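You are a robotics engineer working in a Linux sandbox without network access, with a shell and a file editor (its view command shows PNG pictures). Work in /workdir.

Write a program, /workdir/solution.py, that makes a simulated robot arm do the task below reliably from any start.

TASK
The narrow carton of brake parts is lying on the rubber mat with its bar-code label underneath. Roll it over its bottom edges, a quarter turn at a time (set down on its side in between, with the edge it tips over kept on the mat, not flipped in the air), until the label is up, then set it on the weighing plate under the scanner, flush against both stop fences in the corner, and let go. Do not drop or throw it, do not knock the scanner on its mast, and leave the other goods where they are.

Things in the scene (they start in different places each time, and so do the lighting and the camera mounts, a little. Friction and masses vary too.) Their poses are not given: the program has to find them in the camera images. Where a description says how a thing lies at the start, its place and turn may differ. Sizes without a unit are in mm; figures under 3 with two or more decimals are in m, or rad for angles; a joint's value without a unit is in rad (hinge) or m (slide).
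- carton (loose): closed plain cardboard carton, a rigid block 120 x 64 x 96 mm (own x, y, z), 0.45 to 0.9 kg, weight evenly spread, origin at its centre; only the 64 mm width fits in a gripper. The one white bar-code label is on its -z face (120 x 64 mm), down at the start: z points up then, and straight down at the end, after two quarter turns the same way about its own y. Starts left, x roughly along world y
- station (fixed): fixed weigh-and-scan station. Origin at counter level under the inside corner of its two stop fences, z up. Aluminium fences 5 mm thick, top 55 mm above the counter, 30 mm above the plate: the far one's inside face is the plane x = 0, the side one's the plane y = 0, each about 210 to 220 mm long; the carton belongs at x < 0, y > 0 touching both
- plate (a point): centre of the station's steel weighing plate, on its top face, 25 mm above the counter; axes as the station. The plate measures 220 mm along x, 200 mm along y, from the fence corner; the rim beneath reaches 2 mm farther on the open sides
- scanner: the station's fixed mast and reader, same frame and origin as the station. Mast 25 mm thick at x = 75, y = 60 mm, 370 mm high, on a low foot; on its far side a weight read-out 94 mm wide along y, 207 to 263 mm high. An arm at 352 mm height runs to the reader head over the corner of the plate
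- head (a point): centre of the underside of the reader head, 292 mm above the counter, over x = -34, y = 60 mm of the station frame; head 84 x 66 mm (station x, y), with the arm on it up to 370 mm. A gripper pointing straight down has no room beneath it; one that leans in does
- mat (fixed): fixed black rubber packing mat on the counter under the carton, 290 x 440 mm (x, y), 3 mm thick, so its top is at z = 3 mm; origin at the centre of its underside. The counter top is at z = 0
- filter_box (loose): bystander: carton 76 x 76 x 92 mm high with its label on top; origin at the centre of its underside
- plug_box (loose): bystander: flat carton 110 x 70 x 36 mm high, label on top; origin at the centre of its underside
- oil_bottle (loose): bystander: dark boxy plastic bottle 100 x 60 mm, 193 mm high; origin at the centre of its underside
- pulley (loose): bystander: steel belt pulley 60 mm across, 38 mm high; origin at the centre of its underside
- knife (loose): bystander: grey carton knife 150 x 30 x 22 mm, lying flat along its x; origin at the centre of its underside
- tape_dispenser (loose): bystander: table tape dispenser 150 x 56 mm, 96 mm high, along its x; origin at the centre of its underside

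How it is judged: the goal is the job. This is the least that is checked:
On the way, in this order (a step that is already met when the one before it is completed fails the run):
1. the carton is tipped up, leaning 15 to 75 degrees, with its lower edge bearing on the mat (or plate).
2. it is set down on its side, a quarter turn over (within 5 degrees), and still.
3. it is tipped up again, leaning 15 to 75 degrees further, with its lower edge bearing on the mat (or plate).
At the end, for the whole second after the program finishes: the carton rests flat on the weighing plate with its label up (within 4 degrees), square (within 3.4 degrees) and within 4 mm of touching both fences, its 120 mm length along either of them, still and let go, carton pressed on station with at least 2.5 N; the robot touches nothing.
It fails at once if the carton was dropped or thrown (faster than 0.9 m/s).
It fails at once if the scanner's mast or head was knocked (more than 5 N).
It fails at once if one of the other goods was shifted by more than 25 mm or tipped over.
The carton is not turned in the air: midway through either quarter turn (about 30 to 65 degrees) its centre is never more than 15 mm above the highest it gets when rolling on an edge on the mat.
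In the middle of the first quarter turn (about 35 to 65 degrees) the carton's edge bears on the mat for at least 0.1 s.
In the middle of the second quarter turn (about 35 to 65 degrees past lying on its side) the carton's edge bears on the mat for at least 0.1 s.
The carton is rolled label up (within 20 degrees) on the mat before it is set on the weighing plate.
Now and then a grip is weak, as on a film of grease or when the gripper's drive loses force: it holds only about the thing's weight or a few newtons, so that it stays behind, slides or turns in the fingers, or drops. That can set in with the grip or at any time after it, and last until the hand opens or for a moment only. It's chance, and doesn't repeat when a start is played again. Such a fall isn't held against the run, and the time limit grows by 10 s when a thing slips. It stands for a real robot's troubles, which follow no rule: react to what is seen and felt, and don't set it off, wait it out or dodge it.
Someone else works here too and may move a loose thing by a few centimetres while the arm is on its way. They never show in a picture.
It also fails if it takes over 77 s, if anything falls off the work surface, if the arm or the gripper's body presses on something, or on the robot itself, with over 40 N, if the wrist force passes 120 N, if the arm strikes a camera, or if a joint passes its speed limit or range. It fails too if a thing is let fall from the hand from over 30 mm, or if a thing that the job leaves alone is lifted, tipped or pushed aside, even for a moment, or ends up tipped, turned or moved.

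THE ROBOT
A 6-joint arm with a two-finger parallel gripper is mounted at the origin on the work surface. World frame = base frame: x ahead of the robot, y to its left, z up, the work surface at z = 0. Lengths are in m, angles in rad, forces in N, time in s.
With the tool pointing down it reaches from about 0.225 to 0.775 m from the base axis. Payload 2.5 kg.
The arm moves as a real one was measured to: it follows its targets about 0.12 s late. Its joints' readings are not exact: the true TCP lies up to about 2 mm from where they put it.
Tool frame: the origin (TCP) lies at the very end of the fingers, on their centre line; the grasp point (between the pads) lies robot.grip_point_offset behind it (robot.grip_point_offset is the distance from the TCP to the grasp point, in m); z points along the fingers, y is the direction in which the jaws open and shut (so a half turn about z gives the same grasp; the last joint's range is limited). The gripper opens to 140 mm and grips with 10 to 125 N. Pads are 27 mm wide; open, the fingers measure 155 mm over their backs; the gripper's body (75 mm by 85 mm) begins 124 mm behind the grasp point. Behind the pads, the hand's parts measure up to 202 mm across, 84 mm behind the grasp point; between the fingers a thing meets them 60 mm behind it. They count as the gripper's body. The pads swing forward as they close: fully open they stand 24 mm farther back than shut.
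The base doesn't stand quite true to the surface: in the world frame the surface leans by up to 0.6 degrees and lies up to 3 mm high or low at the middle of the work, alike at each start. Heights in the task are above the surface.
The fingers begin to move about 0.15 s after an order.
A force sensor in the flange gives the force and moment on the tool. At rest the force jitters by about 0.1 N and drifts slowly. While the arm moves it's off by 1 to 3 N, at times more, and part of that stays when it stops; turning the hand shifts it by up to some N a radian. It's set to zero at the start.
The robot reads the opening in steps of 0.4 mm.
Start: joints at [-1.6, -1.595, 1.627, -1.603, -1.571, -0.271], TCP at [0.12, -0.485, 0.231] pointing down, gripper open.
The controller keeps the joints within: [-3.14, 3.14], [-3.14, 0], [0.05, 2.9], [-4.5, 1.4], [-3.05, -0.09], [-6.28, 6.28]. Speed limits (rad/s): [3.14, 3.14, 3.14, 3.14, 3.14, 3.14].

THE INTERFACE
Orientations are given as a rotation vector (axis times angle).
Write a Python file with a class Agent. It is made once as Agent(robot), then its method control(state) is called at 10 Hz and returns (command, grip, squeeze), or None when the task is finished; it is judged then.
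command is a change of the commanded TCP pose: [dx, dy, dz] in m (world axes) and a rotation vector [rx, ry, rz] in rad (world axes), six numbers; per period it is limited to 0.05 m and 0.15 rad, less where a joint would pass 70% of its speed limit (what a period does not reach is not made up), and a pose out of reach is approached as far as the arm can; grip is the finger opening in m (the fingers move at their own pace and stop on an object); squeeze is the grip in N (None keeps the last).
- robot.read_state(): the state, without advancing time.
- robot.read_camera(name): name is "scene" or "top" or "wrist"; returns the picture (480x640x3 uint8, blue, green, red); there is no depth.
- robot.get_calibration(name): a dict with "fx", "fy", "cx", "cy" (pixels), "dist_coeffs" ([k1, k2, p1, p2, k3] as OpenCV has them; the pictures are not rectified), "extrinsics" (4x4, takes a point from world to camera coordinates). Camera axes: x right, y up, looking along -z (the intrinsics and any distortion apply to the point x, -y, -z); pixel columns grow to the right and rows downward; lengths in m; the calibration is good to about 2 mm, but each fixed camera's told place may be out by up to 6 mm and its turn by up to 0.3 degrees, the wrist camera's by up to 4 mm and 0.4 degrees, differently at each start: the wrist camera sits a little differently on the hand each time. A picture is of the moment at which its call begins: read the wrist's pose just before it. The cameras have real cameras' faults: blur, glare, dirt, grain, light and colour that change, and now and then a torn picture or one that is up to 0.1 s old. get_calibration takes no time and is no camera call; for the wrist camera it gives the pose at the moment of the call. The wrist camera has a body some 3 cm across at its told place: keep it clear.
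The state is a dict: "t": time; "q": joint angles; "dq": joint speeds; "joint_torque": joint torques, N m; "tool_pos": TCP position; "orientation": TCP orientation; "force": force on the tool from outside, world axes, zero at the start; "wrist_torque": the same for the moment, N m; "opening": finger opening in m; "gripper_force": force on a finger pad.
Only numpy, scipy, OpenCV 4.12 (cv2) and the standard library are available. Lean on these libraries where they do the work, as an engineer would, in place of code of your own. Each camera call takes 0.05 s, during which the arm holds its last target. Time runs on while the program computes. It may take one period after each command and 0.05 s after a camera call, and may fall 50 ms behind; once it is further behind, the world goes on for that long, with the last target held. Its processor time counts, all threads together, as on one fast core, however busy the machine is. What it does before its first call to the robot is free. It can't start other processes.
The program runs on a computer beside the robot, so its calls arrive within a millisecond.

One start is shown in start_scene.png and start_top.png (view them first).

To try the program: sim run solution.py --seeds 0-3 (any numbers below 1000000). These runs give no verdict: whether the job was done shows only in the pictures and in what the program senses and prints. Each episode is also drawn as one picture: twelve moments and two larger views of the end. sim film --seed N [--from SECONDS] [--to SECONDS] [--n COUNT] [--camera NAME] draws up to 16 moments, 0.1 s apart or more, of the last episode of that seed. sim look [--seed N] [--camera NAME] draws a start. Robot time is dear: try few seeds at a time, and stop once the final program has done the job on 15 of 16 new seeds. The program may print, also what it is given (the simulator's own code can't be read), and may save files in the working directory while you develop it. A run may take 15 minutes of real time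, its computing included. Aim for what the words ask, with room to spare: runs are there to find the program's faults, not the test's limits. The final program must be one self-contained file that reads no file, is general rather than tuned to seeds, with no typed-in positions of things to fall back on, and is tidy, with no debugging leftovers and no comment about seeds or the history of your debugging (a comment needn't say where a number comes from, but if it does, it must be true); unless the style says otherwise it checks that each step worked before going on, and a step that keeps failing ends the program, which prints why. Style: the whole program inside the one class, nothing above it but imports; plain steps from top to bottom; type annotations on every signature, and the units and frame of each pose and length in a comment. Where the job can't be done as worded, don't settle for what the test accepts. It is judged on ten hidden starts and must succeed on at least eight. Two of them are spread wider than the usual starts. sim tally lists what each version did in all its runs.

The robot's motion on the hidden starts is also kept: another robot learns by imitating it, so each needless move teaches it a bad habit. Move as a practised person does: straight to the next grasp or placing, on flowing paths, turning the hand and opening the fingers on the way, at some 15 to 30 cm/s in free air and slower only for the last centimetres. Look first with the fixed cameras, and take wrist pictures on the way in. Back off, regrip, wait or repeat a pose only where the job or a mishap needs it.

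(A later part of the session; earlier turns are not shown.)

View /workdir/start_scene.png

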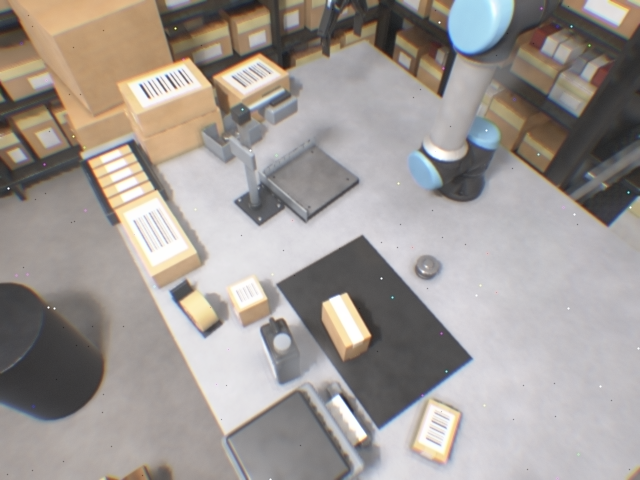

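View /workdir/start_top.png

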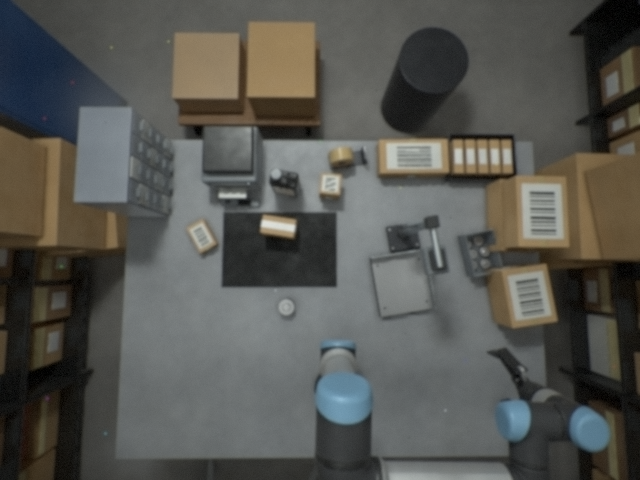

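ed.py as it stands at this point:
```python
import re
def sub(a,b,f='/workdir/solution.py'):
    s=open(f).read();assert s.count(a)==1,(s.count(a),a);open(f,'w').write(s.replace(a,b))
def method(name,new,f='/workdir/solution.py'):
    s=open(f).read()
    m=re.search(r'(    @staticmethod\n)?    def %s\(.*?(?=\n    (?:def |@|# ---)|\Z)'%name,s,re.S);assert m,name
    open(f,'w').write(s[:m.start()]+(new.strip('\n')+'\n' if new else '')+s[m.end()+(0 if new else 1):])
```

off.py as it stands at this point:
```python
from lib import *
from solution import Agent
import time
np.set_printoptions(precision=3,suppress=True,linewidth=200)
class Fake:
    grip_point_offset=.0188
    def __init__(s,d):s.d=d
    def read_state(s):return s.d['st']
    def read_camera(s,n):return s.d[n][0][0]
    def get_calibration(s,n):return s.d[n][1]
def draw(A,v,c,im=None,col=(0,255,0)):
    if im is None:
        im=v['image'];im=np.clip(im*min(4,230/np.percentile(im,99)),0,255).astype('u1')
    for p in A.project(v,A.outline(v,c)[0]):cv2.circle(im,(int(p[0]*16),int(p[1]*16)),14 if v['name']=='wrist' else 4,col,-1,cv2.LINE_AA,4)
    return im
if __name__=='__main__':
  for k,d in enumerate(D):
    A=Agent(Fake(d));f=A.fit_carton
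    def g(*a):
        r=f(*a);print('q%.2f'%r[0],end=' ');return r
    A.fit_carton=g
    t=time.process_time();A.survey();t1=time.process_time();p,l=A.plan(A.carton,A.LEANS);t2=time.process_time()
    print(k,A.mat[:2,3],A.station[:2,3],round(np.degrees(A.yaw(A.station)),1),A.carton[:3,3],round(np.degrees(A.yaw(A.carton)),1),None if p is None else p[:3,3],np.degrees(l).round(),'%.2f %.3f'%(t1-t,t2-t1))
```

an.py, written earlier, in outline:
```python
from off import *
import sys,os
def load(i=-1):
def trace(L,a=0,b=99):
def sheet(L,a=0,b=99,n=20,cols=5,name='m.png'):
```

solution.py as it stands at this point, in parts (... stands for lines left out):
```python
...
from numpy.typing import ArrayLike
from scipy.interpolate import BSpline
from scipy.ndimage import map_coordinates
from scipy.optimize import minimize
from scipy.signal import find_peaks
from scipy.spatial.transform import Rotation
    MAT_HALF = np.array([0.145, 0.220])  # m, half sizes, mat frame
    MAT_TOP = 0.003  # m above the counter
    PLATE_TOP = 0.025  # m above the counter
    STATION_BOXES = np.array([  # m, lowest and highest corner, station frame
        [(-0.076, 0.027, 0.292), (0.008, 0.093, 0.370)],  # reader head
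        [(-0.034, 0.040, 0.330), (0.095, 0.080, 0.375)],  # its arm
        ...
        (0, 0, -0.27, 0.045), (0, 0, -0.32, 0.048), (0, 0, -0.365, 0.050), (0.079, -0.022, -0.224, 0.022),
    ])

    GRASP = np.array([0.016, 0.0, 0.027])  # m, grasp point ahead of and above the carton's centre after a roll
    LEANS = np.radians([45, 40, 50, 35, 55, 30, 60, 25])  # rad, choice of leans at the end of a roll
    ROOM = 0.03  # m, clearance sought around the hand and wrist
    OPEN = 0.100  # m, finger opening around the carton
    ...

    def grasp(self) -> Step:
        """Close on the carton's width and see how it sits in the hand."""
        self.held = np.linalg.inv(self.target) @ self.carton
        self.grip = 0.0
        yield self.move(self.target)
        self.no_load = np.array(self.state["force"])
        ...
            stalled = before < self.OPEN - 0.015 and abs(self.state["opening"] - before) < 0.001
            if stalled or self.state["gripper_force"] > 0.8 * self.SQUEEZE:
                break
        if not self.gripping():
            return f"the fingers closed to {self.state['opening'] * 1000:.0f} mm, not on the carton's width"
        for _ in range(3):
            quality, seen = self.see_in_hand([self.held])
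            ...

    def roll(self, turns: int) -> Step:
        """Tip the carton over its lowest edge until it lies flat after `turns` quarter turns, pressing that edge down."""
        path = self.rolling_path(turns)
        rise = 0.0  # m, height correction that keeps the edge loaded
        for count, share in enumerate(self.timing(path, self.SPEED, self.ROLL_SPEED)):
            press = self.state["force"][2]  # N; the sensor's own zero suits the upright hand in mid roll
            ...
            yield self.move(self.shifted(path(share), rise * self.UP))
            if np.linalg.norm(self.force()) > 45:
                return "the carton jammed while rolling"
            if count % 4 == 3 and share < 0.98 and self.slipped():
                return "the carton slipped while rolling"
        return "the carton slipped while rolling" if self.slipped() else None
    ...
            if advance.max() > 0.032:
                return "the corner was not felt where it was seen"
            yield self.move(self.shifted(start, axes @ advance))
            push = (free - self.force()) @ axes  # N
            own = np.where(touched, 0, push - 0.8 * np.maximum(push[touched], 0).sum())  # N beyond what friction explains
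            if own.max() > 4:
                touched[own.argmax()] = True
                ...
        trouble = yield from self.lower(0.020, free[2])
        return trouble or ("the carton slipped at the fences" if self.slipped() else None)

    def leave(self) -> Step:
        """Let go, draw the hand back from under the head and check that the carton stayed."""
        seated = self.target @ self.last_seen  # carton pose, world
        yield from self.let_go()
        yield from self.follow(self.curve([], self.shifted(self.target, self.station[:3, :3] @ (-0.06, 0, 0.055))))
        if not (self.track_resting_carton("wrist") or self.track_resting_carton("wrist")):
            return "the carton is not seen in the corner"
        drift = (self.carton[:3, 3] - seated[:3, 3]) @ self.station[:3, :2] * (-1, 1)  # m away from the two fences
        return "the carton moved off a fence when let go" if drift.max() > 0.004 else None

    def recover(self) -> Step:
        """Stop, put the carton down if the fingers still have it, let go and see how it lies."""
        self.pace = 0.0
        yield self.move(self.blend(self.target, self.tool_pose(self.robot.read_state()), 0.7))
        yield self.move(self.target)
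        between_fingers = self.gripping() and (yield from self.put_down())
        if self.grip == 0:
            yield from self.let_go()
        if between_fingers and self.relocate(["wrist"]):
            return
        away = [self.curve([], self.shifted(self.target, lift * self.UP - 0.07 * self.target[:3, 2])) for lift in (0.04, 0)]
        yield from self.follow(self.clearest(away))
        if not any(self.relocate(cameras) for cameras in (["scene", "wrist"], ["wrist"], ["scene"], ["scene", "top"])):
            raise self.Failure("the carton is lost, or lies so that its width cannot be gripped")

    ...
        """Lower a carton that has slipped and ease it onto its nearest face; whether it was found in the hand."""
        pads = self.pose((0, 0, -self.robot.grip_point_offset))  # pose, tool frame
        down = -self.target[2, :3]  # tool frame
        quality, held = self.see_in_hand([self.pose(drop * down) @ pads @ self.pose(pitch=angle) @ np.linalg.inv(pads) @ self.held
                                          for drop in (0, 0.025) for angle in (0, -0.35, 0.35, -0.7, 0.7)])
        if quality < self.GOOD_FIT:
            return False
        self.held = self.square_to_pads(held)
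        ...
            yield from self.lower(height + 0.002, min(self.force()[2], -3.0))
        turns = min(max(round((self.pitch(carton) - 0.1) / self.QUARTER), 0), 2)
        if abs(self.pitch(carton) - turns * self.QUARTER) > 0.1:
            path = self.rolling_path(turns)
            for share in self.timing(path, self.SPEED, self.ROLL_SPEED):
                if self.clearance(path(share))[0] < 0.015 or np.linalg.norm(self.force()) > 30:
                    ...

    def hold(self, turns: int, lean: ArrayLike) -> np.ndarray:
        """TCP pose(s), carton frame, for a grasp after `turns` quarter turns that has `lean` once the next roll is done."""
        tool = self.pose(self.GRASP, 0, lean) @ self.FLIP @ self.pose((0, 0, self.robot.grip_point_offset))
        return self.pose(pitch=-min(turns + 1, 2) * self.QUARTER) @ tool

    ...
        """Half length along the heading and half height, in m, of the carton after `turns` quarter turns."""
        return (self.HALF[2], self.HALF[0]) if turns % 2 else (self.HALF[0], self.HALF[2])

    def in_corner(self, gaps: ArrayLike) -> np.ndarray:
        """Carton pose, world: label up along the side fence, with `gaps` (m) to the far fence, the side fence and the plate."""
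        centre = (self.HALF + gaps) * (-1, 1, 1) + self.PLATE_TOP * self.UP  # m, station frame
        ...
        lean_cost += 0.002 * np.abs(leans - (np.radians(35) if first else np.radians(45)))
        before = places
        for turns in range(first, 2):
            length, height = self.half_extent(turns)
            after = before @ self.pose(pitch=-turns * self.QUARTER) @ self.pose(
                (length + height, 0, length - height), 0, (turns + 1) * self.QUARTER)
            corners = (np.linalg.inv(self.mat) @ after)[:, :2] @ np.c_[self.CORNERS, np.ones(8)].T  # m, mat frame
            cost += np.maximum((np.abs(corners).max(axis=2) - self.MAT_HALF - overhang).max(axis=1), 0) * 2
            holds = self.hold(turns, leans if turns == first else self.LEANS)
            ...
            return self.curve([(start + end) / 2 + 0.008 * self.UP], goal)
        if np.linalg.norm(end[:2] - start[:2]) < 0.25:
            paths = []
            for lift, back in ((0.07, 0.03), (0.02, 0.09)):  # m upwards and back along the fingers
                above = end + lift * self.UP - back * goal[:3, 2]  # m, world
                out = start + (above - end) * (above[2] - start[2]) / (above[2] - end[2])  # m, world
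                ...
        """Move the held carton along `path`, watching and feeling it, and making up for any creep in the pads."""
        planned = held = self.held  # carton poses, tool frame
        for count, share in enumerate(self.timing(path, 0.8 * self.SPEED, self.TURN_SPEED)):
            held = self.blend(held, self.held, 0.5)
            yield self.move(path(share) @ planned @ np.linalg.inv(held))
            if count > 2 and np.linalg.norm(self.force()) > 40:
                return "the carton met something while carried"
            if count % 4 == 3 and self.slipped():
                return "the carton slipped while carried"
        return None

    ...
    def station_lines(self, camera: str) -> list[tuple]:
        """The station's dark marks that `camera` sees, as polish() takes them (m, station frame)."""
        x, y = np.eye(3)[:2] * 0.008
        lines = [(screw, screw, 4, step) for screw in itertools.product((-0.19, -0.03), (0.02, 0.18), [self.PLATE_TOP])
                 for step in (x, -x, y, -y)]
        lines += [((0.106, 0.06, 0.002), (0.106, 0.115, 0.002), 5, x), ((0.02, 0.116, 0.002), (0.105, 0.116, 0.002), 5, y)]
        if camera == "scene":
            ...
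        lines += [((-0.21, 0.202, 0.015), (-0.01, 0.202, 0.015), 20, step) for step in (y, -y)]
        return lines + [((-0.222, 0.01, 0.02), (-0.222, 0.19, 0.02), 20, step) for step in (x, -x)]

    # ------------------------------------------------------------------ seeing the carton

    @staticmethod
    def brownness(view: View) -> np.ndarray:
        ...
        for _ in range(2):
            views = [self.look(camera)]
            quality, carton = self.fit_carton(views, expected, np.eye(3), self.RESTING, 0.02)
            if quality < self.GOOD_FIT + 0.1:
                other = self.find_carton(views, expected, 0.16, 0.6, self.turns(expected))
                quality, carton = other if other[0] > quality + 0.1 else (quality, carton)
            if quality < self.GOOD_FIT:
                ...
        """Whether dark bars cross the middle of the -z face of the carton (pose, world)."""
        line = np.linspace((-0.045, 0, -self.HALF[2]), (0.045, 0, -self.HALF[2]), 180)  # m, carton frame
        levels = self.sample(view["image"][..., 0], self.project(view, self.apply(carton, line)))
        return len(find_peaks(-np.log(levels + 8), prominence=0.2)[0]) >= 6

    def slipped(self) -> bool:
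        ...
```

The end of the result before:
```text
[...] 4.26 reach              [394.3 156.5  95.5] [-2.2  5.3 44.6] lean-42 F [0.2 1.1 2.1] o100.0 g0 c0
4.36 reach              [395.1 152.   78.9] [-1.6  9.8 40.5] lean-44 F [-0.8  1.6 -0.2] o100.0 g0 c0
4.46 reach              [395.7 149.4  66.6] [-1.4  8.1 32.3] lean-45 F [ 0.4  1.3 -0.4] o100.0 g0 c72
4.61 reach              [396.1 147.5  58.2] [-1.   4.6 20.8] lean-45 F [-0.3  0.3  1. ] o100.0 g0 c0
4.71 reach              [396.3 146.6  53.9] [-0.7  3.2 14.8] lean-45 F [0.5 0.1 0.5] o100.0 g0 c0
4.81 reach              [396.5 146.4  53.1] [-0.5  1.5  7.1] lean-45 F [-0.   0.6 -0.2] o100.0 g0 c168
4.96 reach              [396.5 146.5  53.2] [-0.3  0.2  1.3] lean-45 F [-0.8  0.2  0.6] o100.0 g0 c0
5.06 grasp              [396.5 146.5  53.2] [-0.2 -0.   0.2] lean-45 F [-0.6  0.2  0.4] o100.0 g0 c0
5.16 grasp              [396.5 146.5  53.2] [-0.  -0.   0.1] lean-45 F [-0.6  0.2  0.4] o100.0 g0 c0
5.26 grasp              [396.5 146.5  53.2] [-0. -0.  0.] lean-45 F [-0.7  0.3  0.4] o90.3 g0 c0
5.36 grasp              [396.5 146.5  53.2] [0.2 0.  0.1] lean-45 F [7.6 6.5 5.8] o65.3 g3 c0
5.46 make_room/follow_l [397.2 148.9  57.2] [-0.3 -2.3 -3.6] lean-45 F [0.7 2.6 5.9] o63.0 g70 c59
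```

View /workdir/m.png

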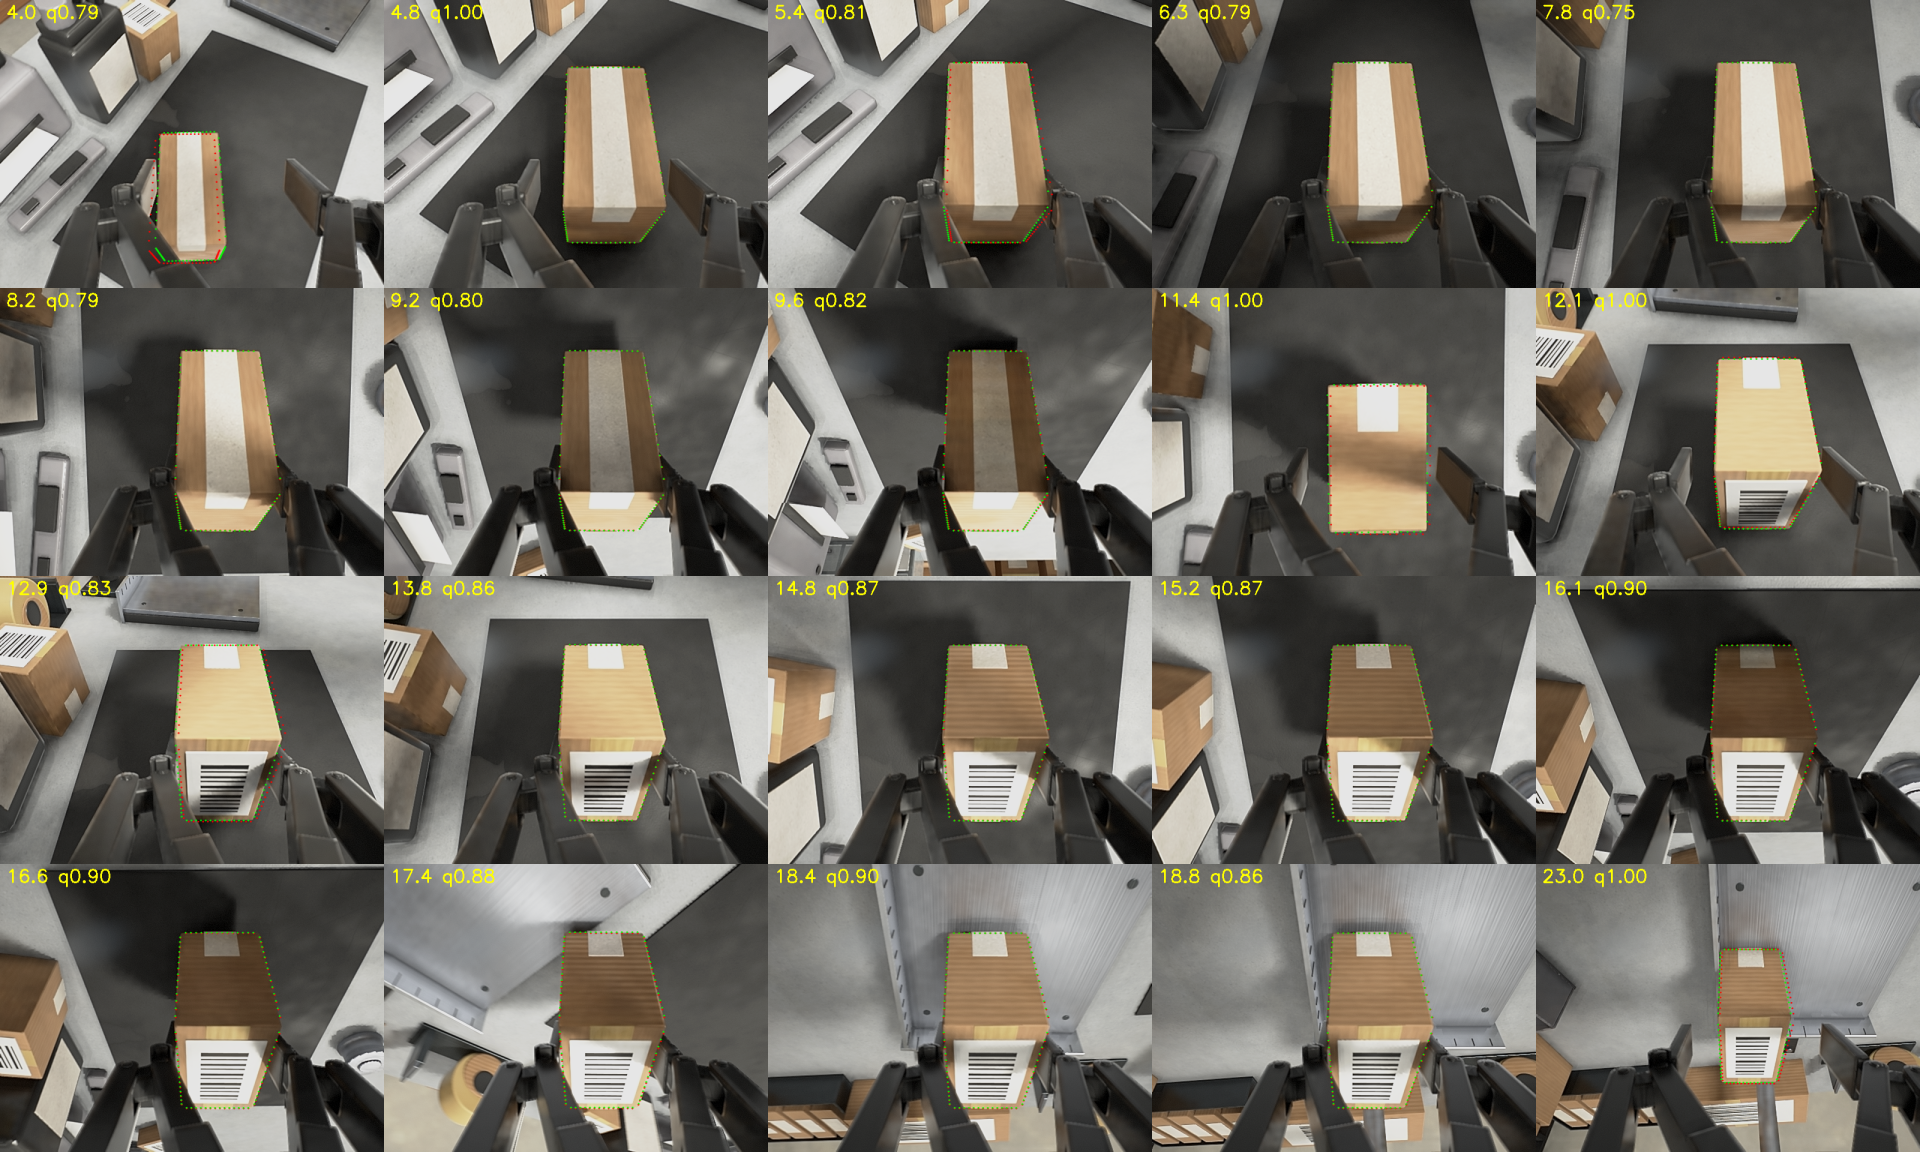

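```bash
cd /workdir; python3 - <<'E'
from ed import *
sub("import minimize","import least_squares, minimize")
sub("""    GRASP = np.array([0.016, 0.0, 0.027])  # m, grasp point ahead of and above the carton's centre after a roll
""","""    GRASPS = ((0.022, 0, 0.024), (0.016, 0, 0.027))  # m, grasp point ahead of and above the carton's centre after each roll
""")
sub("self.pose(self.GRASP, 0, lean)","self.pose(self.GRASPS[min(turns, 1)], 0, lean)")
sub("    STATION_BOXES =","    SCREWS = np.array(list(itertools.product((-0.19, -0.03), (0.18, 0.02), [PLATE_TOP])))  # m, station frame\n    STATION_BOXES =")
sub("""for screw in itertools.product((-0.19, -0.03), (0.02, 0.18), [self.PLATE_TOP])
                 for step""","for screw in self.SCREWS for step")
method('leave','''
    def leave(self) -> Step:
        """Let go, draw the hand back from under the head and check that the carton sits in the corner."""
        yield from self.let_go()
        yield from self.follow(self.curve([], self.shifted(self.target, self.station[:3, :3] @ (-0.06, 0, 0.055))))
        trouble = "the carton is not seen on the plate"
        for _ in range(3):
            view = self.look("wrist")
            station = self.station_from_screws(view)  # pose, world
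            if station is not None:
                self.station = station
            quality, carton = self.fit_carton([view], self.in_corner(0), np.eye(3), (0.02, 0.02, 0, 0, 0, 0.2), 0.02)
            if quality > self.GOOD_FIT - 0.1:
                local = np.linalg.inv(self.station) @ carton  # pose, station frame
                gaps = (self.apply(local, self.CORNERS)[:, :2] * (-1, 1)).min(axis=0)  # m to the far and the side fence
                if gaps.max() < (0.012 if station is None else 0.003) and abs(local[1, 0]) < 0.05:
                    return None
                trouble = f"the carton is not flush: {gaps[0] * 1000:.0f} and {gaps[1] * 1000:.0f} mm from the fences"
        return trouble
''')
sub('''    # ------------------------------------------------------------------ seeing the carton
''','''    def station_from_screws(self, view: View) -> np.ndarray | None:
        """The station's pose (world) refined from the screws beside the seated carton in a wrist picture; None if unclear."""
        image = self.brightness(view)
        spots = cv2.GaussianBlur(image, (0, 0), 7) - cv2.GaussianBlur(image, (0, 0), 3.5)
        screws, pixels = [], []
        for screw in self.SCREWS[:3]:
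            left, top = np.clip(self.project(view, self.apply(self.station, screw)) - 22, 0, (595, 435)).astype(int)
            _, depth, _, spot = cv2.minMaxLoc(spots[top:top + 45, left:left + 45])
            if depth > 0.06 and 4 < min(spot) and max(spot) < 40:
                screws.append(screw)
                pixels.append(np.add((left, top), spot))
        if len(screws) < 2:
            return None

        def station(change: np.ndarray) -> np.ndarray:  # x, y, z in m and yaw in rad, station frame
            return self.station @ self.pose(change[:3], change[3])

        fit = least_squares(lambda change: (self.project(view, self.apply(station(change), screws)) - pixels).ravel(), np.zeros(4))
        plausible = np.abs(fit.fun).max() < 2 and np.all(np.abs(fit.x) < (0.02, 0.02, 0.012, 0.05))
        return station(fit.x) if plausible else None

    # ------------------------------------------------------------------ seeing the carton
''')
sub("""            length, height = self.half_extent(turns)
            after = before @ self.pose(pitch=-turns * self.QUARTER) @ self.pose(
                (length + height, 0, length - height), 0, (turns + 1) * self.QUARTER)
""","""            after = before @ self.one_roll(turns)
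""")
sub('''    def in_corner(''','''    def one_roll(self, turns: int) -> np.ndarray:
        """The carton's pose after the next roll, in its own frame after `turns` quarter turns."""
        length, height = self.half_extent(turns)
        return self.pose(pitch=-turns * self.QUARTER) @ self.pose((length + height, 0, length - height), 0, (turns + 1) * self.QUARTER)

    def in_corner(''')
sub("""        quality, held = self.see_in_hand([self.pose(drop * down) @ pads @ self.pose(pitch=angle) @ np.linalg.inv(pads) @ self.held
                                          for drop in (0, 0.025) for angle in (0, -0.35, 0.35, -0.7, 0.7)])
""","""        sagged = [self.pose(drop * down) @ pads @ self.pose(pitch=angle) @ np.linalg.inv(pads) @ self.held
                  for drop in (0, 0.025) for angle in (0, -0.35, 0.35, -0.7, 0.7)]  # carton poses, tool frame
        left_behind = np.linalg.inv(self.target) @ self.carton  # carton pose, tool frame
        quality, held = self.see_in_hand([*sagged, left_behind, left_behind @ self.one_roll(self.turns(self.carton))])
""")
sub("""        path = self.rolling_path(turns)
        rise =""","""        self.carton = self.target @ self.held
        path = self.rolling_path(turns)
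        rise =""")
sub("""            if count % 4 == 3 and share < 0.98 and self.slipped():""","""            if not self.gripping() or (count % 4 == 3 and share < 0.98 and self.slipped()):""")
sub("""            held = self.blend(held, self.held, 0.5)
""","""            held, load = self.blend(held, self.held, 0.5), self.force()
""")
sub("""            if count % 4 == 3 and self.slipped():
                return "the carton slipped while carried\"""","""            jolt = count > 2 and np.linalg.norm(self.force() - load) > 4  # N
            if not self.gripping() or ((jolt or count % 4 == 3) and self.slipped()):
                return "the carton slipped while carried\"""")
sub("""            push = (free - self.force()) @ axes  # N
""","""            if not self.gripping():
                return "the carton slipped at the fences"
            push = (free - self.force()) @ axes  # N
""")
sub("""        away = [self.curve([], self.shifted(self.target, lift * self.UP - 0.07 * self.target[:3, 2])) for lift in (0.04, 0)]
        yield from self.follow(self.clearest(away))
""","""        yield from self.follow(self.clearest([self.curve([], self.shifted(self.target, lift * self.UP - back * self.target[:3, 2]))
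                                              for lift, back in self.WAYS_OUT]))
        yield self.move(self.target)
""")
sub("""((0.07, 0.03), (0.02, 0.09)):  # m upwards and back along the fingers""","self.WAYS_OUT:")
sub("    ROOM =","    WAYS_OUT = ((0.06, 0.04), (0.10, 0), (0.01, 0.09))  # m up (world) and back along the fingers, to clear the carton\n    ROOM =")
sub("""        self.held = np.linalg.inv(self.target) @ self.carton
        self.grip = 0.0""","        self.grip = 0.0")
sub("""                break
        if not self.gripping():""","""                break
        if self.gap(self.tool_pose(self.state), self.target) > 0.006:  # the controller has cut a move short
            self.target = self.tool_pose(self.state)
        self.held = np.linalg.inv(self.target) @ self.carton
        if not self.gripping():""")
sub("""        return len(find_peaks(""","""        faces_camera = (view["eye"] - carton[:3, 3]) @ carton[:3, 2] < -self.HALF[2]
        return bool(faces_camera) and len(find_peaks(""")
sub("""            if quality < self.GOOD_FIT + 0.1:
                other""","""            if quality < self.GOOD_FIT + 0.05:
                other""")
E
cat > mc.py <<'E'
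from off import *
import sys
dh=[(.1625,0,np.pi/2),(0,-.425,0),(0,-.3922,0),(.1333,0,np.pi/2),(.0997,0,-np.pi/2),(.0996,0,0)]
def fk(q):
    T=np.diag([-1.,-1,1,1]);F=[]
    for t,(d,a,al) in zip(q,dh):
        F.append(T);c,s,ca,sa=np.cos(t),np.sin(t),np.cos(al),np.sin(al)
        T=T@np.array([[c,-s*ca,s*sa,a*c],[s,c*ca,-c*sa,a*s],[0,sa,ca,d],[0,0,0,1]])
    return T,F
A0=Agent(Fake(D[0]));TOOL=np.linalg.inv(fk(D[0]['st']['q'])[0])@A0.target
def ik(q,G):
    G=G@np.linalg.inv(TOOL)
    for _ in range(3):
        T,F=fk(q);e=np.r_[G[:3,3]-T[:3,3],R.from_matrix(G[:3,:3]@T[:3,:3].T).as_rotvec()]
        q=q+np.linalg.solve(np.array([np.r_[np.cross(f[:3,2],T[:3,3]-f[:3,3]),f[:3,2]] for f in F]).T,e)
    return q
class M(Agent):
    def survey(s):s.label_seen=True
    def track_resting_carton(s,c):return True
    def slipped(s):return False
    def gripping(s):return True
    def force(s):return np.zeros(3)
    def see_in_hand(s,g):return 1,g[0]
    def lower(s,*a):
        yield s.move(s.shifted(s.target,(0,0,-.003)))
    def seat(s):
        yield s.move(s.in_corner(0)@np.linalg.inv(s.held))
    def leave(s):
        yield from s.follow(s.curve([], s.shifted(s.target, s.station[:3, :3] @ (-0.06, 0, 0.055))))
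if __name__=='__main__':
  import io,contextlib
  print(TOOL[:3,3]);rng=np.random.default_rng(1);U=rng.uniform;res=[]
  for n in range(120):
    A=M(Fake(D[0]));st=dict(D[0]['st'],force=np.array([0,0,6.]),gripper_force=70)
    A.mat=A.pose((.515,.21,0));sp=(U(.45,.68),U(-.43,-.23),U(-.3,.3));cp=(U(.40,.62),U(.11,.38),U(-.7,.7))
    A.station=A.pose((*sp[:2],0),sp[2]);A.carton=A.pose((*cp[:2],.051),cp[2]-np.pi/2)
    if A.apply(A.station,[(0,.2,0),(-.22,.2,0)])[:,1].max()>-.015:continue
    q=st['q'];Q=[];T=[];ph=[];o=io.StringIO();low=1
    with contextlib.redirect_stdout(o):
      while A.control(st) is not None:
        q=ik(q,A.target);Q.append(q);T.append(A.target);ph.append(A.steps.gi_yieldfrom.gi_code.co_name)
        if ph[-1]=='carry':
            k=A.apply(np.linalg.inv(A.station)@A.target@A.held,A.CORNERS)
            for b in (A.STATION_BOXES[-1],[(0,-.1,0),(.1,.21,.055)],[(-.22,-.1,0),(0,0,.055)]):low=min(low,np.linalg.norm(k-np.clip(k,*b),axis=1).min())
    Q=np.array(Q);c=A.clearance(np.array(T));v=np.abs(np.diff(Q,axis=0)).max(1)/.314
    lim=min((Q-[-3.14,-3.14,.05,-4.5,-3.05,-6.28]).min(),([3.14,0,2.9,1.4,-.09,6.28]-Q).min())
    res.append((*c.min(0),v.max(),lim,low))
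    if c[:,0].min()<.02 or c[:,1].min()<-.01 or v.max()>.63 or lim<.2 or low<.007 or 'Done' not in o.getvalue():
        print(np.array(sp),np.array(cp),c.min(0),[ph[i] for i in c.argmin(0)],'v%.2f'%v.max(),ph[v.argmax()],'lim%.2f low%.3f'%(lim,low),o.getvalue()[:4])
  print(len(res),np.percentile(res,[0,10,50,100],axis=0))
E
python3 mc.py; python3 - <<'E'
from an import *
for i in range(-15,0):
    L=load(i);A.station=L['station'];v=L['views'][-1];s=A.station_from_screws(v)
    if s is None:print(i,None);continue
    d=(np.linalg.inv(A.station)@s)[:3,3]*1e3;A.station=s;q,c=A.fit_carton([v],A.in_corner(0),np.eye(3),(.02,.02,0,0,0,.2),.02);l=np.linalg.inv(s)@c
    print(i,d,round(q,2),(A.apply(l,A.CORNERS)[:,:2]*(-1,1)).min(0)*1e3,round(l[1,0],3))
E
```

```text
[-0.001 -0.     0.244]
[ 0.64  -0.348  0.03 ] [0.406 0.313 0.053] [0.111 0.161] ['reach', 'reach'] v5303.07 leave lim-2374.08 low0.000 Done
[ 0.526 -0.272 -0.118] [ 0.5    0.146 -0.136] [0.076 0.085] ['reach', 'reach'] v42.63 roll lim-19.77 low1.000 Stop
[ 0.497 -0.378  0.15 ] [0.462 0.241 0.673] [0.065 0.061] ['reach', 'reach'] v927.34 carry lim-534.16 low0.000 Done
[ 0.671 -0.285  0.025] [0.461 0.153 0.658] [0.239 0.161] ['reach', 'reach'] v1583.99 make_room lim-564.26 low0.000 Done
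[ 0.569 -0.407  0.074] [0.571 0.276 0.584] [0.141 0.041] ['roll', 'reach'] v704.81 make_room lim-229.21 low0.000 Done
[ 0.459 -0.324 -0.024] [0.414 0.283 0.494] [0.029 0.081] ['reach', 'reach'] v1404.27 make_room lim-426.69 low0.000 Done
[ 0.586 -0.378  0.204] [0.512 0.248 0.354] [0.151 0.117] ['reach', 'reach'] v194.18 make_room lim-72.69 low0.000 Done
[ 0.484 -0.266  0.11 ] [0.573 0.162 0.423] [0.055 0.067] ['reach', 'reach'] v577.99 make_room lim-314.34 low0.000 Done
[ 0.494 -0.414  0.213] [ 0.589  0.347 -0.039] [0.079 0.004] ['reach', 'reach'] v7386.91 make_room lim-2920.10 low0.000 Done
[ 0.513 -0.429  0.087] [ 0.558  0.336 -0.305] [0.072 0.02 ] ['make_room', 'reach'] v8311.12 reach lim-2565.20 low0.000 Done
[ 0.5   -0.302  0.183] [ 0.612  0.151 -0.025] [ 0.054 -0.018] ['reach', 'reach'] v114.17 make_room lim-46.23 low1.000 Stop
[ 0.656 -0.345  0.054] [0.405 0.292 0.587] [0.239 0.161] ['roll', 'reach'] v336.19 make_room lim-133.16 low0.000 Done
[ 0.64  -0.253  0.096] [ 0.454  0.317 -0.404] [0.204 0.055] ['reach', 'reach'] v3459.74 reach lim-1183.81 low0.000 Done
[ 0.641 -0.417  0.195] [ 0.436  0.211 -0.257] [0.053 0.14 ] ['roll', 'reach'] v2085.32 carry lim-852.53 low0.000 Done
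[ 0.609 -0.394 -0.062] [ 0.401  0.181 -0.11 ] [0.065 0.161] ['reach', 'reach'] v260.41 make_room lim-100.24 low0.000 Done
[ 0.474 -0.303 -0.072] [ 0.56   0.287 -0.096] [0.048 0.029] ['reach', 'reach'] v273.39 make_room lim-111.13 low1.000 Stop
[ 0.649 -0.304  0.186] [ 0.475  0.257 -0.425] [0.135 0.088] ['roll', 'reach'] v4510.14 roll lim-1866.29 low0.000 Done
[ 0.679 -0.381 -0.146] [0.416 0.18  0.368] [0.244 0.161] ['reach', 'reach'] v107620.57 carry lim-33775.71 low0.005 Done
[ 0.611 -0.404 -0.074] [ 0.493  0.29  -0.062] [0.075 0.098] ['reach', 'reach'] v4129.41 seat lim-1424.60 low0.000 Done
[ 0.585 -0.262  0.136] [ 0.48   0.231 -0.185] [0.013 0.101] ['reach', 'reach'] v1915.66 make_room lim-739.84 low0.000 Done
[ 0.475 -0.389 -0.13 ] [0.469 0.195 0.107] [0.055 0.136] ['roll', 'reach'] v161.55 make_room lim-41.17 low1.000 Stop
[ 0.673 -0.275  0.175] [0.567 0.271 0.585] [0.175 0.041] ['reach', 'reach'] v130.68 carry lim-47.56 low0.000 Done
[ 0.609 -0.33  -0.254] [ 0.507  0.167 -0.514] [0.13  0.051] ['make_room', 'reach'] v711.23 seat lim-311.30 low0.000 Done
[ 0.566 -0.273 -0.123] [ 0.569  0.252 -0.491] [0.092 0.003] ['reach', 'reach'] v78838.34 reach lim-25894.20 low0.000 Done
[ 0.672 -0.35  -0.123] [0.586 0.144 0.327] [0.219 0.04 ] ['reach', 'reach'] v5584.93 carry lim-1596.64 low0.000 Done
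[ 0.493 -0.352 -0.161] [0.585 0.215 0.665] [0.087 0.041] ['reach', 'reach'] v729.13 carry lim-306.27 low0.000 Done
[ 0.594 -0.291  0.013] [0.468 0.217 0.617] [0.163 0.121] ['reach', 'reach'] v294.94 carry lim-155.58 low0.000 Done
[ 0.496 -0.232  0.155] [ 0.479  0.283 -0.167] [0.052 0.094] ['reach', 'reach'] v1136.45 make_room lim-339.25 low1.000 Stop
[ 0.538 -0.329 -0.29 ] [ 0.509  0.372 -0.3  ] [0.12  0.032] ['reach', 'reach'] v12305.73 roll lim-3851.92 low0.008 Done
[ 0.622 -0.341 -0.174] [ 0.599  0.115 -0.275] [ 0.035 -0.019] ['reach', 'reach'] v277.43 carry lim-94.34 low0.000 Done
[ 0.68  -0.378  0.209] [0.533 0.328 0.182] [0.137 0.061] ['reach', 'reach'] v3966.14 carry lim-1404.21 low0.000 Done
[ 0.533 -0.278 -0.284] [ 0.498  0.21  -0.032] [0.033 0.095] ['reach', 'reach'] v2337.48 make_room lim-1055.20 low0.000 Done
[ 0.479 -0.385  0.037] [0.485 0.324 0.147] [0.018 0.101] ['reach', 'reach'] v1265.17 leave lim-423.70 low0.000 Done
[ 0.648 -0.284  0.061] [ 0.463  0.321 -0.348] [0.121 0.054] ['reach', 'reach'] v1687.12 reach lim-332.68 low0.008 Done
[ 0.467 -0.237  0.024] [0.57  0.253 0.156] [0.008 0.04 ] ['reach', 'reach'] v2944.53 carry lim-832.40 low0.000 Done
[ 0.458 -0.393  0.105] [0.526 0.153 0.633] [0.029 0.101] ['roll', 'reach'] v1665.85 make_room lim-515.89 low0.000 Done
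[ 0.486 -0.328 -0.214] [ 0.558  0.185 -0.512] [0.046 0.013] ['reach', 'reach'] v758.88 roll lim-393.94 low0.000 Done
[ 0.461 -0.395 -0.185] [0.518 0.232 0.64 ] [0.068 0.081] ['roll', 'reach'] v1366.01 make_room lim-587.50 low0.000 Done
[ 0.669 -0.271  0.103] [ 0.586  0.363 -0.668] [ 0.131 -0.018] ['reach', 'reach'] v7814.26 carry lim-2527.85 low0.008 Done
[ 0.477 -0.358 -0.244] [ 0.532  0.18  -0.33 ] [0.033 0.04 ] ['make_room', 'reach'] v409.79 make_room lim-138.72 low1.000 Stop
[ 0.516 -0.41   0.145] [ 0.543  0.274 -0.652] [ 0.08  -0.024] ['make_room', 'reach'] v2141.74 roll lim-937.16 low0.000 Done
[ 0.549 -0.293 -0.206] [ 0.485  0.115 -0.585] [0.073 0.06 ] ['make_room', 'reach'] v2935.05 make_room lim-1149.07 low0.000 Done
[ 0.5   -0.347 -0.022] [ 0.595  0.195 -0.67 ] [ 0.047 -0.024] ['reach', 'reach'] v8953.42 reach lim-4460.95 low0.000 Done
[ 0.64  -0.418 -0.244] [ 0.612  0.313 -0.227] [ 0.083 -0.024] ['reach', 'reach'] v3321.32 roll lim-1186.18 low0.000 Done
[ 0.48  -0.353 -0.096] [ 0.592  0.223 -0.585] [ 0.046 -0.023] ['reach', 'reach'] v5954.75 roll lim-2012.60 low0.000 Done
[ 0.663 -0.306 -0.23 ] [ 0.425  0.236 -0.571] [0.082 0.037] ['make_room', 'reach'] v4624.67 reach lim-2260.80 low0.000 Done
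[ 0.595 -0.307 -0.281] [0.578 0.322 0.581] [0.186 0.041] ['reach', 'reach'] v117.24 make_room lim-95.88 low0.000 Done
[ 0.604 -0.291 -0.202] [0.405 0.128 0.65 ] [0.164 0.121] ['reach', 'reach'] v35099.52 carry lim-8076.51 low0.000 Done
[ 0.599 -0.241 -0.09 ] [ 0.566  0.128 -0.467] [0.065 0.006] ['reach', 'reach'] v689.42 roll lim-306.07 low0.000 Done
[ 0.514 -0.32   0.034] [0.51  0.225 0.106] [0.096 0.095] ['reach', 'reach'] v1577.83 grasp lim-501.05 low1.000 Stop
[ 0.672 -0.338  0.202] [0.412 0.214 0.085] [0.131 0.161] ['reach', 'reach'] v508.05 make_room lim-259.91 low0.000 Done
[ 0.593 -0.38  -0.06 ] [0.608 0.285 0.119] [0.084 0.   ] ['reach', 'reach'] v2713.97 carry lim-770.56 low0.000 Done
[ 0.465 -0.42  -0.173] [ 0.43   0.376 -0.696] [0.042 0.034] ['make_room', 'reach'] v534.23 roll lim-247.26 low1.000 Stop
[ 0.534 -0.418  0.084] [ 0.41   0.128 -0.588] [-0.048  0.088] ['roll', 'reach'] v4907.04 make_room lim-2401.02 low0.000 Done
[ 0.513 -0.315  0.183] [0.459 0.186 0.454] [0.038 0.061] ['reach', 'reach'] v1438.50 make_room lim-506.46 low0.000 Done
[ 0.622 -0.405  0.184] [0.583 0.158 0.178] [0.122 0.031] ['reach', 'reach'] v719.23 carry lim-247.50 low0.000 Done
[ 0.495 -0.381 -0.004] [0.515 0.239 0.058] [0.082 0.086] ['roll', 'reach'] v53.78 grasp lim-15.38 low1.000 Stop
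[ 0.499 -0.274 -0.133] [ 0.601  0.249 -0.275] [ 0.048 -0.02 ] ['reach', 'reach'] v199.66 make_room lim-91.63 low1.000 Stop
[ 0.49  -0.333 -0.074] [ 0.537  0.245 -0.648] [ 0.062 -0.032] ['reach', 'reach'] v1340.26 reach lim-427.57 low0.000 Done
[ 0.642 -0.42   0.197] [0.579 0.359 0.23 ] [0.157 0.038] ['reach', 'reach'] v1395.04 carry lim-417.50 low0.000 Done
[ 0.487 -0.342 -0.036] [0.539 0.213 0.246] [0.036 0.061] ['reach', 'reach'] v355.60 carry lim-172.55 low0.000 Done
[ 0.497 -0.359  0.026] [0.494 0.143 0.652] [0.077 0.061] ['roll', 'reach'] v297.42 make_room lim-315.85 low0.000 Done
[ 0.609 -0.263 -0.086] [0.608 0.329 0.671] [0.16  0.041] ['reach', 'reach'] v165.05 grasp lim-145.30 low0.000 Done
[ 0.495 -0.335 -0.068] [ 0.535  0.178 -0.559] [0.057 0.031] ['reach', 'reach'] v13264.12 make_room lim-4543.69 low0.000 Done
[ 0.56  -0.302 -0.07 ] [ 0.617  0.22  -0.28 ] [ 0.084 -0.024] ['reach', 'reach'] v691.76 make_room lim-448.52 low1.000 Stop
[ 0.637 -0.337 -0.136] [0.463 0.366 0.646] [0.27  0.161] ['reach', 'reach'] v634.93 make_room lim-273.86 low0.000 Done
[ 0.599 -0.374  0.127] [0.448 0.197 0.058] [0.075 0.141] ['reach', 'reach'] v2933.66 make_room lim-965.99 low0.000 Done
[ 0.542 -0.36   0.284] [ 0.437  0.276 -0.646] [0.05  0.091] ['make_room', 'reach'] v25561.84 roll lim-9548.32 low1.000 Stop
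[ 0.471 -0.388  0.295] [ 0.56   0.344 -0.631] [0.067 0.009] ['reach', 'reach'] v15079.96 roll lim-5078.33 low0.000 Done
[ 0.607 -0.342 -0.05 ] [0.556 0.193 0.019] [0.052 0.041] ['reach', 'reach'] v470.93 roll lim-231.37 low0.000 Done
[ 0.51  -0.352  0.02 ] [ 0.435  0.185 -0.111] [0.028 0.152] ['roll', 'reach'] v256.52 make_room lim-97.89 low1.000 Stop
[ 0.559 -0.27   0.086] [ 0.524  0.345 -0.424] [0.042 0.034] ['reach', 'reach'] v2748.21 roll lim-831.83 low0.001 Done
[ 0.474 -0.351 -0.218] [ 0.522  0.265 -0.516] [0.077 0.014] ['reach', 'reach'] v10636.54 carry lim-3164.84 low0.000 Done
[ 0.615 -0.319 -0.046] [ 0.602  0.341 -0.391] [ 0.038 -0.024] ['reach', 'reach'] v1840.63 reach lim-485.66 low0.000 Done
[ 0.613 -0.285  0.183] [0.46  0.279 0.424] [0.119 0.141] ['reach', 'reach'] v623.53 leave lim-217.83 low0.000 Done
[ 0.654 -0.249  0.242] [ 0.421  0.212 -0.061] [0.051 0.161] ['reach', 'reach'] v1248.66 carry lim-406.09 low0.000 Done
[ 0.655 -0.346 -0.141] [0.404 0.188 0.393] [0.224 0.161] ['reach', 'reach'] v2608.72 roll lim-895.28 low0.000 Done
[ 0.455 -0.397 -0.113] [0.517 0.208 0.536] [0.054 0.061] ['reach', 'reach'] v10774.41 make_room lim-3287.49 low0.000 Done
[ 0.498 -0.318  0.167] [ 0.605  0.346 -0.51 ] [ 0.053 -0.024] ['reach', 'reach'] v13607.14 reach lim-6396.30 low0.000 Done
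[ 0.632 -0.295 -0.047] [0.406 0.155 0.349] [0.147 0.161] ['reach', 'reach'] v120.78 make_room lim-75.82 low0.000 Done
[ 0.469 -0.367 -0.147] [ 0.564  0.207 -0.578] [0.053 0.005] ['reach', 'reach'] v2170.99 roll lim-1171.58 low0.000 Done
[ 0.535 -0.365  0.13 ] [0.47  0.297 0.054] [0.015 0.041] ['reach', 'reach'] v14062.27 carry lim-4830.74 low0.000 Done
[ 0.654 -0.283 -0.055] [0.507 0.237 0.52 ] [0.18  0.081] ['reach', 'reach'] v309.59 carry lim-106.10 low0.000 Done
[ 0.482 -0.345  0.021] [ 0.496  0.271 -0.002] [0.087 0.1  ] ['reach', 'reach'] v353.00 make_room lim-141.78 low1.000 Stop
[ 0.545 -0.293 -0.102] [ 0.534  0.307 -0.517] [ 0.108 -0.048] ['reach', 'reach'] v775.16 grasp lim-327.47 low0.000 Done
[ 0.525 -0.241  0.28 ] [0.618 0.121 0.457] [0.055 0.029] ['reach', 'reach'] v1943.94 carry lim-734.52 low0.000 Done
[ 0.665 -0.25   0.129] [0.549 0.304 0.105] [0.058 0.058] ['reach', 'reach'] v124.71 carry lim-46.96 low0.000 Done
[ 0.631 -0.33  -0.164] [0.421 0.355 0.357] [0.053 0.175] ['reach', 'reach'] v844.14 roll lim-496.07 low0.000 Done
[ 0.491 -0.266 -0.12 ] [ 0.54   0.206 -0.4  ] [0.048 0.03 ] ['reach', 'reach'] v1232.78 carry lim-481.97 low0.000 Done
[ 0.49  -0.416 -0.255] [0.415 0.134 0.468] [0.088 0.121] ['reach', 'reach'] v4068.68 carry lim-1313.10 low0.000 Done
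[ 0.569 -0.404  0.015] [ 0.519  0.244 -0.411] [0.057 0.048] ['make_room', 'reach'] v4945.59 roll lim-1868.16 low0.000 Done
[ 0.55  -0.256 -0.07 ] [ 0.511  0.361 -0.374] [0.045 0.029] ['reach', 'reach'] v248.41 roll lim-102.16 low0.000 Done
[ 0.617 -0.333  0.172] [ 0.479  0.256 -0.184] [0.048 0.102] ['reach', 'reach'] v703.09 carry lim-196.59 low0.000 Done
[ 0.649 -0.247  0.079] [0.616 0.308 0.463] [0.151 0.03 ] ['reach', 'reach'] v305.09 carry lim-145.31 low0.000 Done
[ 0.656 -0.376  0.292] [ 0.486  0.244 -0.448] [0.084 0.079] ['roll', 'reach'] v184367.85 roll lim-58340.17 low0.000 Done
[ 0.639 -0.363  0.114] [ 0.448  0.205 -0.162] [0.058 0.135] ['reach', 'reach'] v1005.22 make_room lim-494.40 low0.000 Done
[ 0.504 -0.423  0.162] [ 0.609  0.171 -0.472] [ 0.062 -0.024] ['make_room', 'reach'] v18046.07 let_go lim-6629.08 low0.000 Done
[ 0.53  -0.413  0.09 ] [0.481 0.262 0.568] [0.101 0.141] ['roll', 'reach'] v165.18 carry lim-82.53 low0.000 Done
[ 0.648 -0.246  0.261] [ 0.53   0.246 -0.647] [ 0.137 -0.048] ['reach', 'reach'] v4188.91 reach lim-1887.58 low0.008 Done
[ 0.474 -0.325  0.214] [ 0.495  0.111 -0.403] [-0.023  0.072] ['make_room', 'reach'] v1487.89 make_room lim-436.59 low0.000 Done
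[ 0.625 -0.398 -0.18 ] [0.463 0.275 0.471] [0.159 0.041] ['reach', 'reach'] v2593.68 make_room lim-795.23 low0.000 Done
[ 0.5   -0.31   0.018] [0.498 0.267 0.44 ] [0.052 0.061] ['reach', 'reach'] v1781.12 make_room lim-800.58 low0.000 Done
[ 0.5   -0.331 -0.241] [0.513 0.324 0.698] [0.128 0.041] ['reach', 'reach'] v666.72 roll lim-190.87 low0.000 Done
[ 0.559 -0.371  0.048] [0.482 0.142 0.034] [0.069 0.117] ['reach', 'reach'] v408.67 make_room lim-147.89 low0.000 Done
[ 0.634 -0.252  0.287] [ 0.481  0.178 -0.545] [0.145 0.069] ['reach', 'reach'] v5215.37 roll lim-1664.58 low0.000 Done
[ 0.55  -0.269 -0.159] [ 0.587  0.302 -0.419] [ 0.005 -0.013] ['reach', 'reach'] v516.37 make_room lim-559.84 low0.000 Done
[ 0.595 -0.266  0.26 ] [0.436 0.332 0.386] [0.018 0.164] ['reach', 'reach'] v1145.55 make_room lim-290.78 low0.000 Done
[ 0.506 -0.371  0.274] [0.48  0.188 0.308] [0.018 0.081] ['reach', 'reach'] v127.98 grasp lim-43.17 low0.000 Done
[ 0.481 -0.333 -0.085] [0.52  0.273 0.196] [0.014 0.061] ['reach', 'reach'] v296.79 carry lim-127.99 low0.000 Done
[ 0.549 -0.253  0.201] [0.605 0.23  0.322] [0.049 0.026] ['reach', 'reach'] v477.81 carry lim-221.86 low0.000 Done
[ 0.549 -0.374  0.091] [ 0.608  0.327 -0.301] [ 0.045 -0.024] ['reach', 'reach'] v4523.66 roll lim-2701.49 low0.000 Done
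[ 0.502 -0.276  0.123] [0.59  0.15  0.506] [0.047 0.055] ['reach', 'reach'] v3618.84 make_room lim-1048.34 low0.000 Done
[ 0.55  -0.375 -0.094] [ 0.619  0.368 -0.583] [ 0.135 -0.033] ['reach', 'reach'] v45336.97 carry lim-14324.33 low0.000 Done
[ 0.522 -0.286 -0.279] [0.408 0.122 0.516] [0.108 0.141] ['reach', 'reach'] v166.59 carry lim-139.69 low0.000 Done
[ 0.527 -0.366  0.176] [ 0.47   0.309 -0.183] [0.016 0.087] ['roll', 'reach'] v298.34 carry lim-215.80 low0.000 Done
[ 0.518 -0.353 -0.199] [0.417 0.345 0.516] [0.18  0.229] ['reach', 'reach'] v399.11 roll lim-137.72 low1.000 Stop
116 [[    -0.048     -0.048     42.631 -58340.169      0.   ]
 [     0.028     -0.023    180.382  -4156.435      0.   ]
 [     0.068      0.059   1353.137   -483.819      0.   ]
 [     0.27       0.229 184367.846    -15.378      1.   ]]
-15 [-0.181  1.446  0.515] 0.9 [4.432 0.535] 0.006
-14 [  0.78  -12.853   0.878] 0.9 [3.946 1.76 ] 0.002
-13 [-1.602 -7.184  0.421] 0.77 [4.996 1.147] -0.001
-12 None
-11 None
-10 None
-9 None
-8 [-0.174  0.142 -4.758] 0.93 [-1.009  1.308] -0.008
-7 [-1.67   0.157  1.137] 0.83 [-1.023  0.314] 0.002
-6 [-0.693 -0.132 -3.491] 0.93 [-0.892  1.277] -0.01
-5 [ 4.053 -5.762 -3.085] 1.0 [-0.291  0.364] -0.003
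-4 [-2.58  -2.573  0.106] 0.94 [ 0.449 -0.449] -0.02
-3 [6.163 2.57  0.579] 0.85 [-0.83  -0.515] -0.006
-2 [-2.555 -7.201  1.46 ] 0.87 [0.334 0.458] 0.003
-1 [-0.142  0.541 -0.588] 0.93 [-0.719 -0.016] -0.016
```

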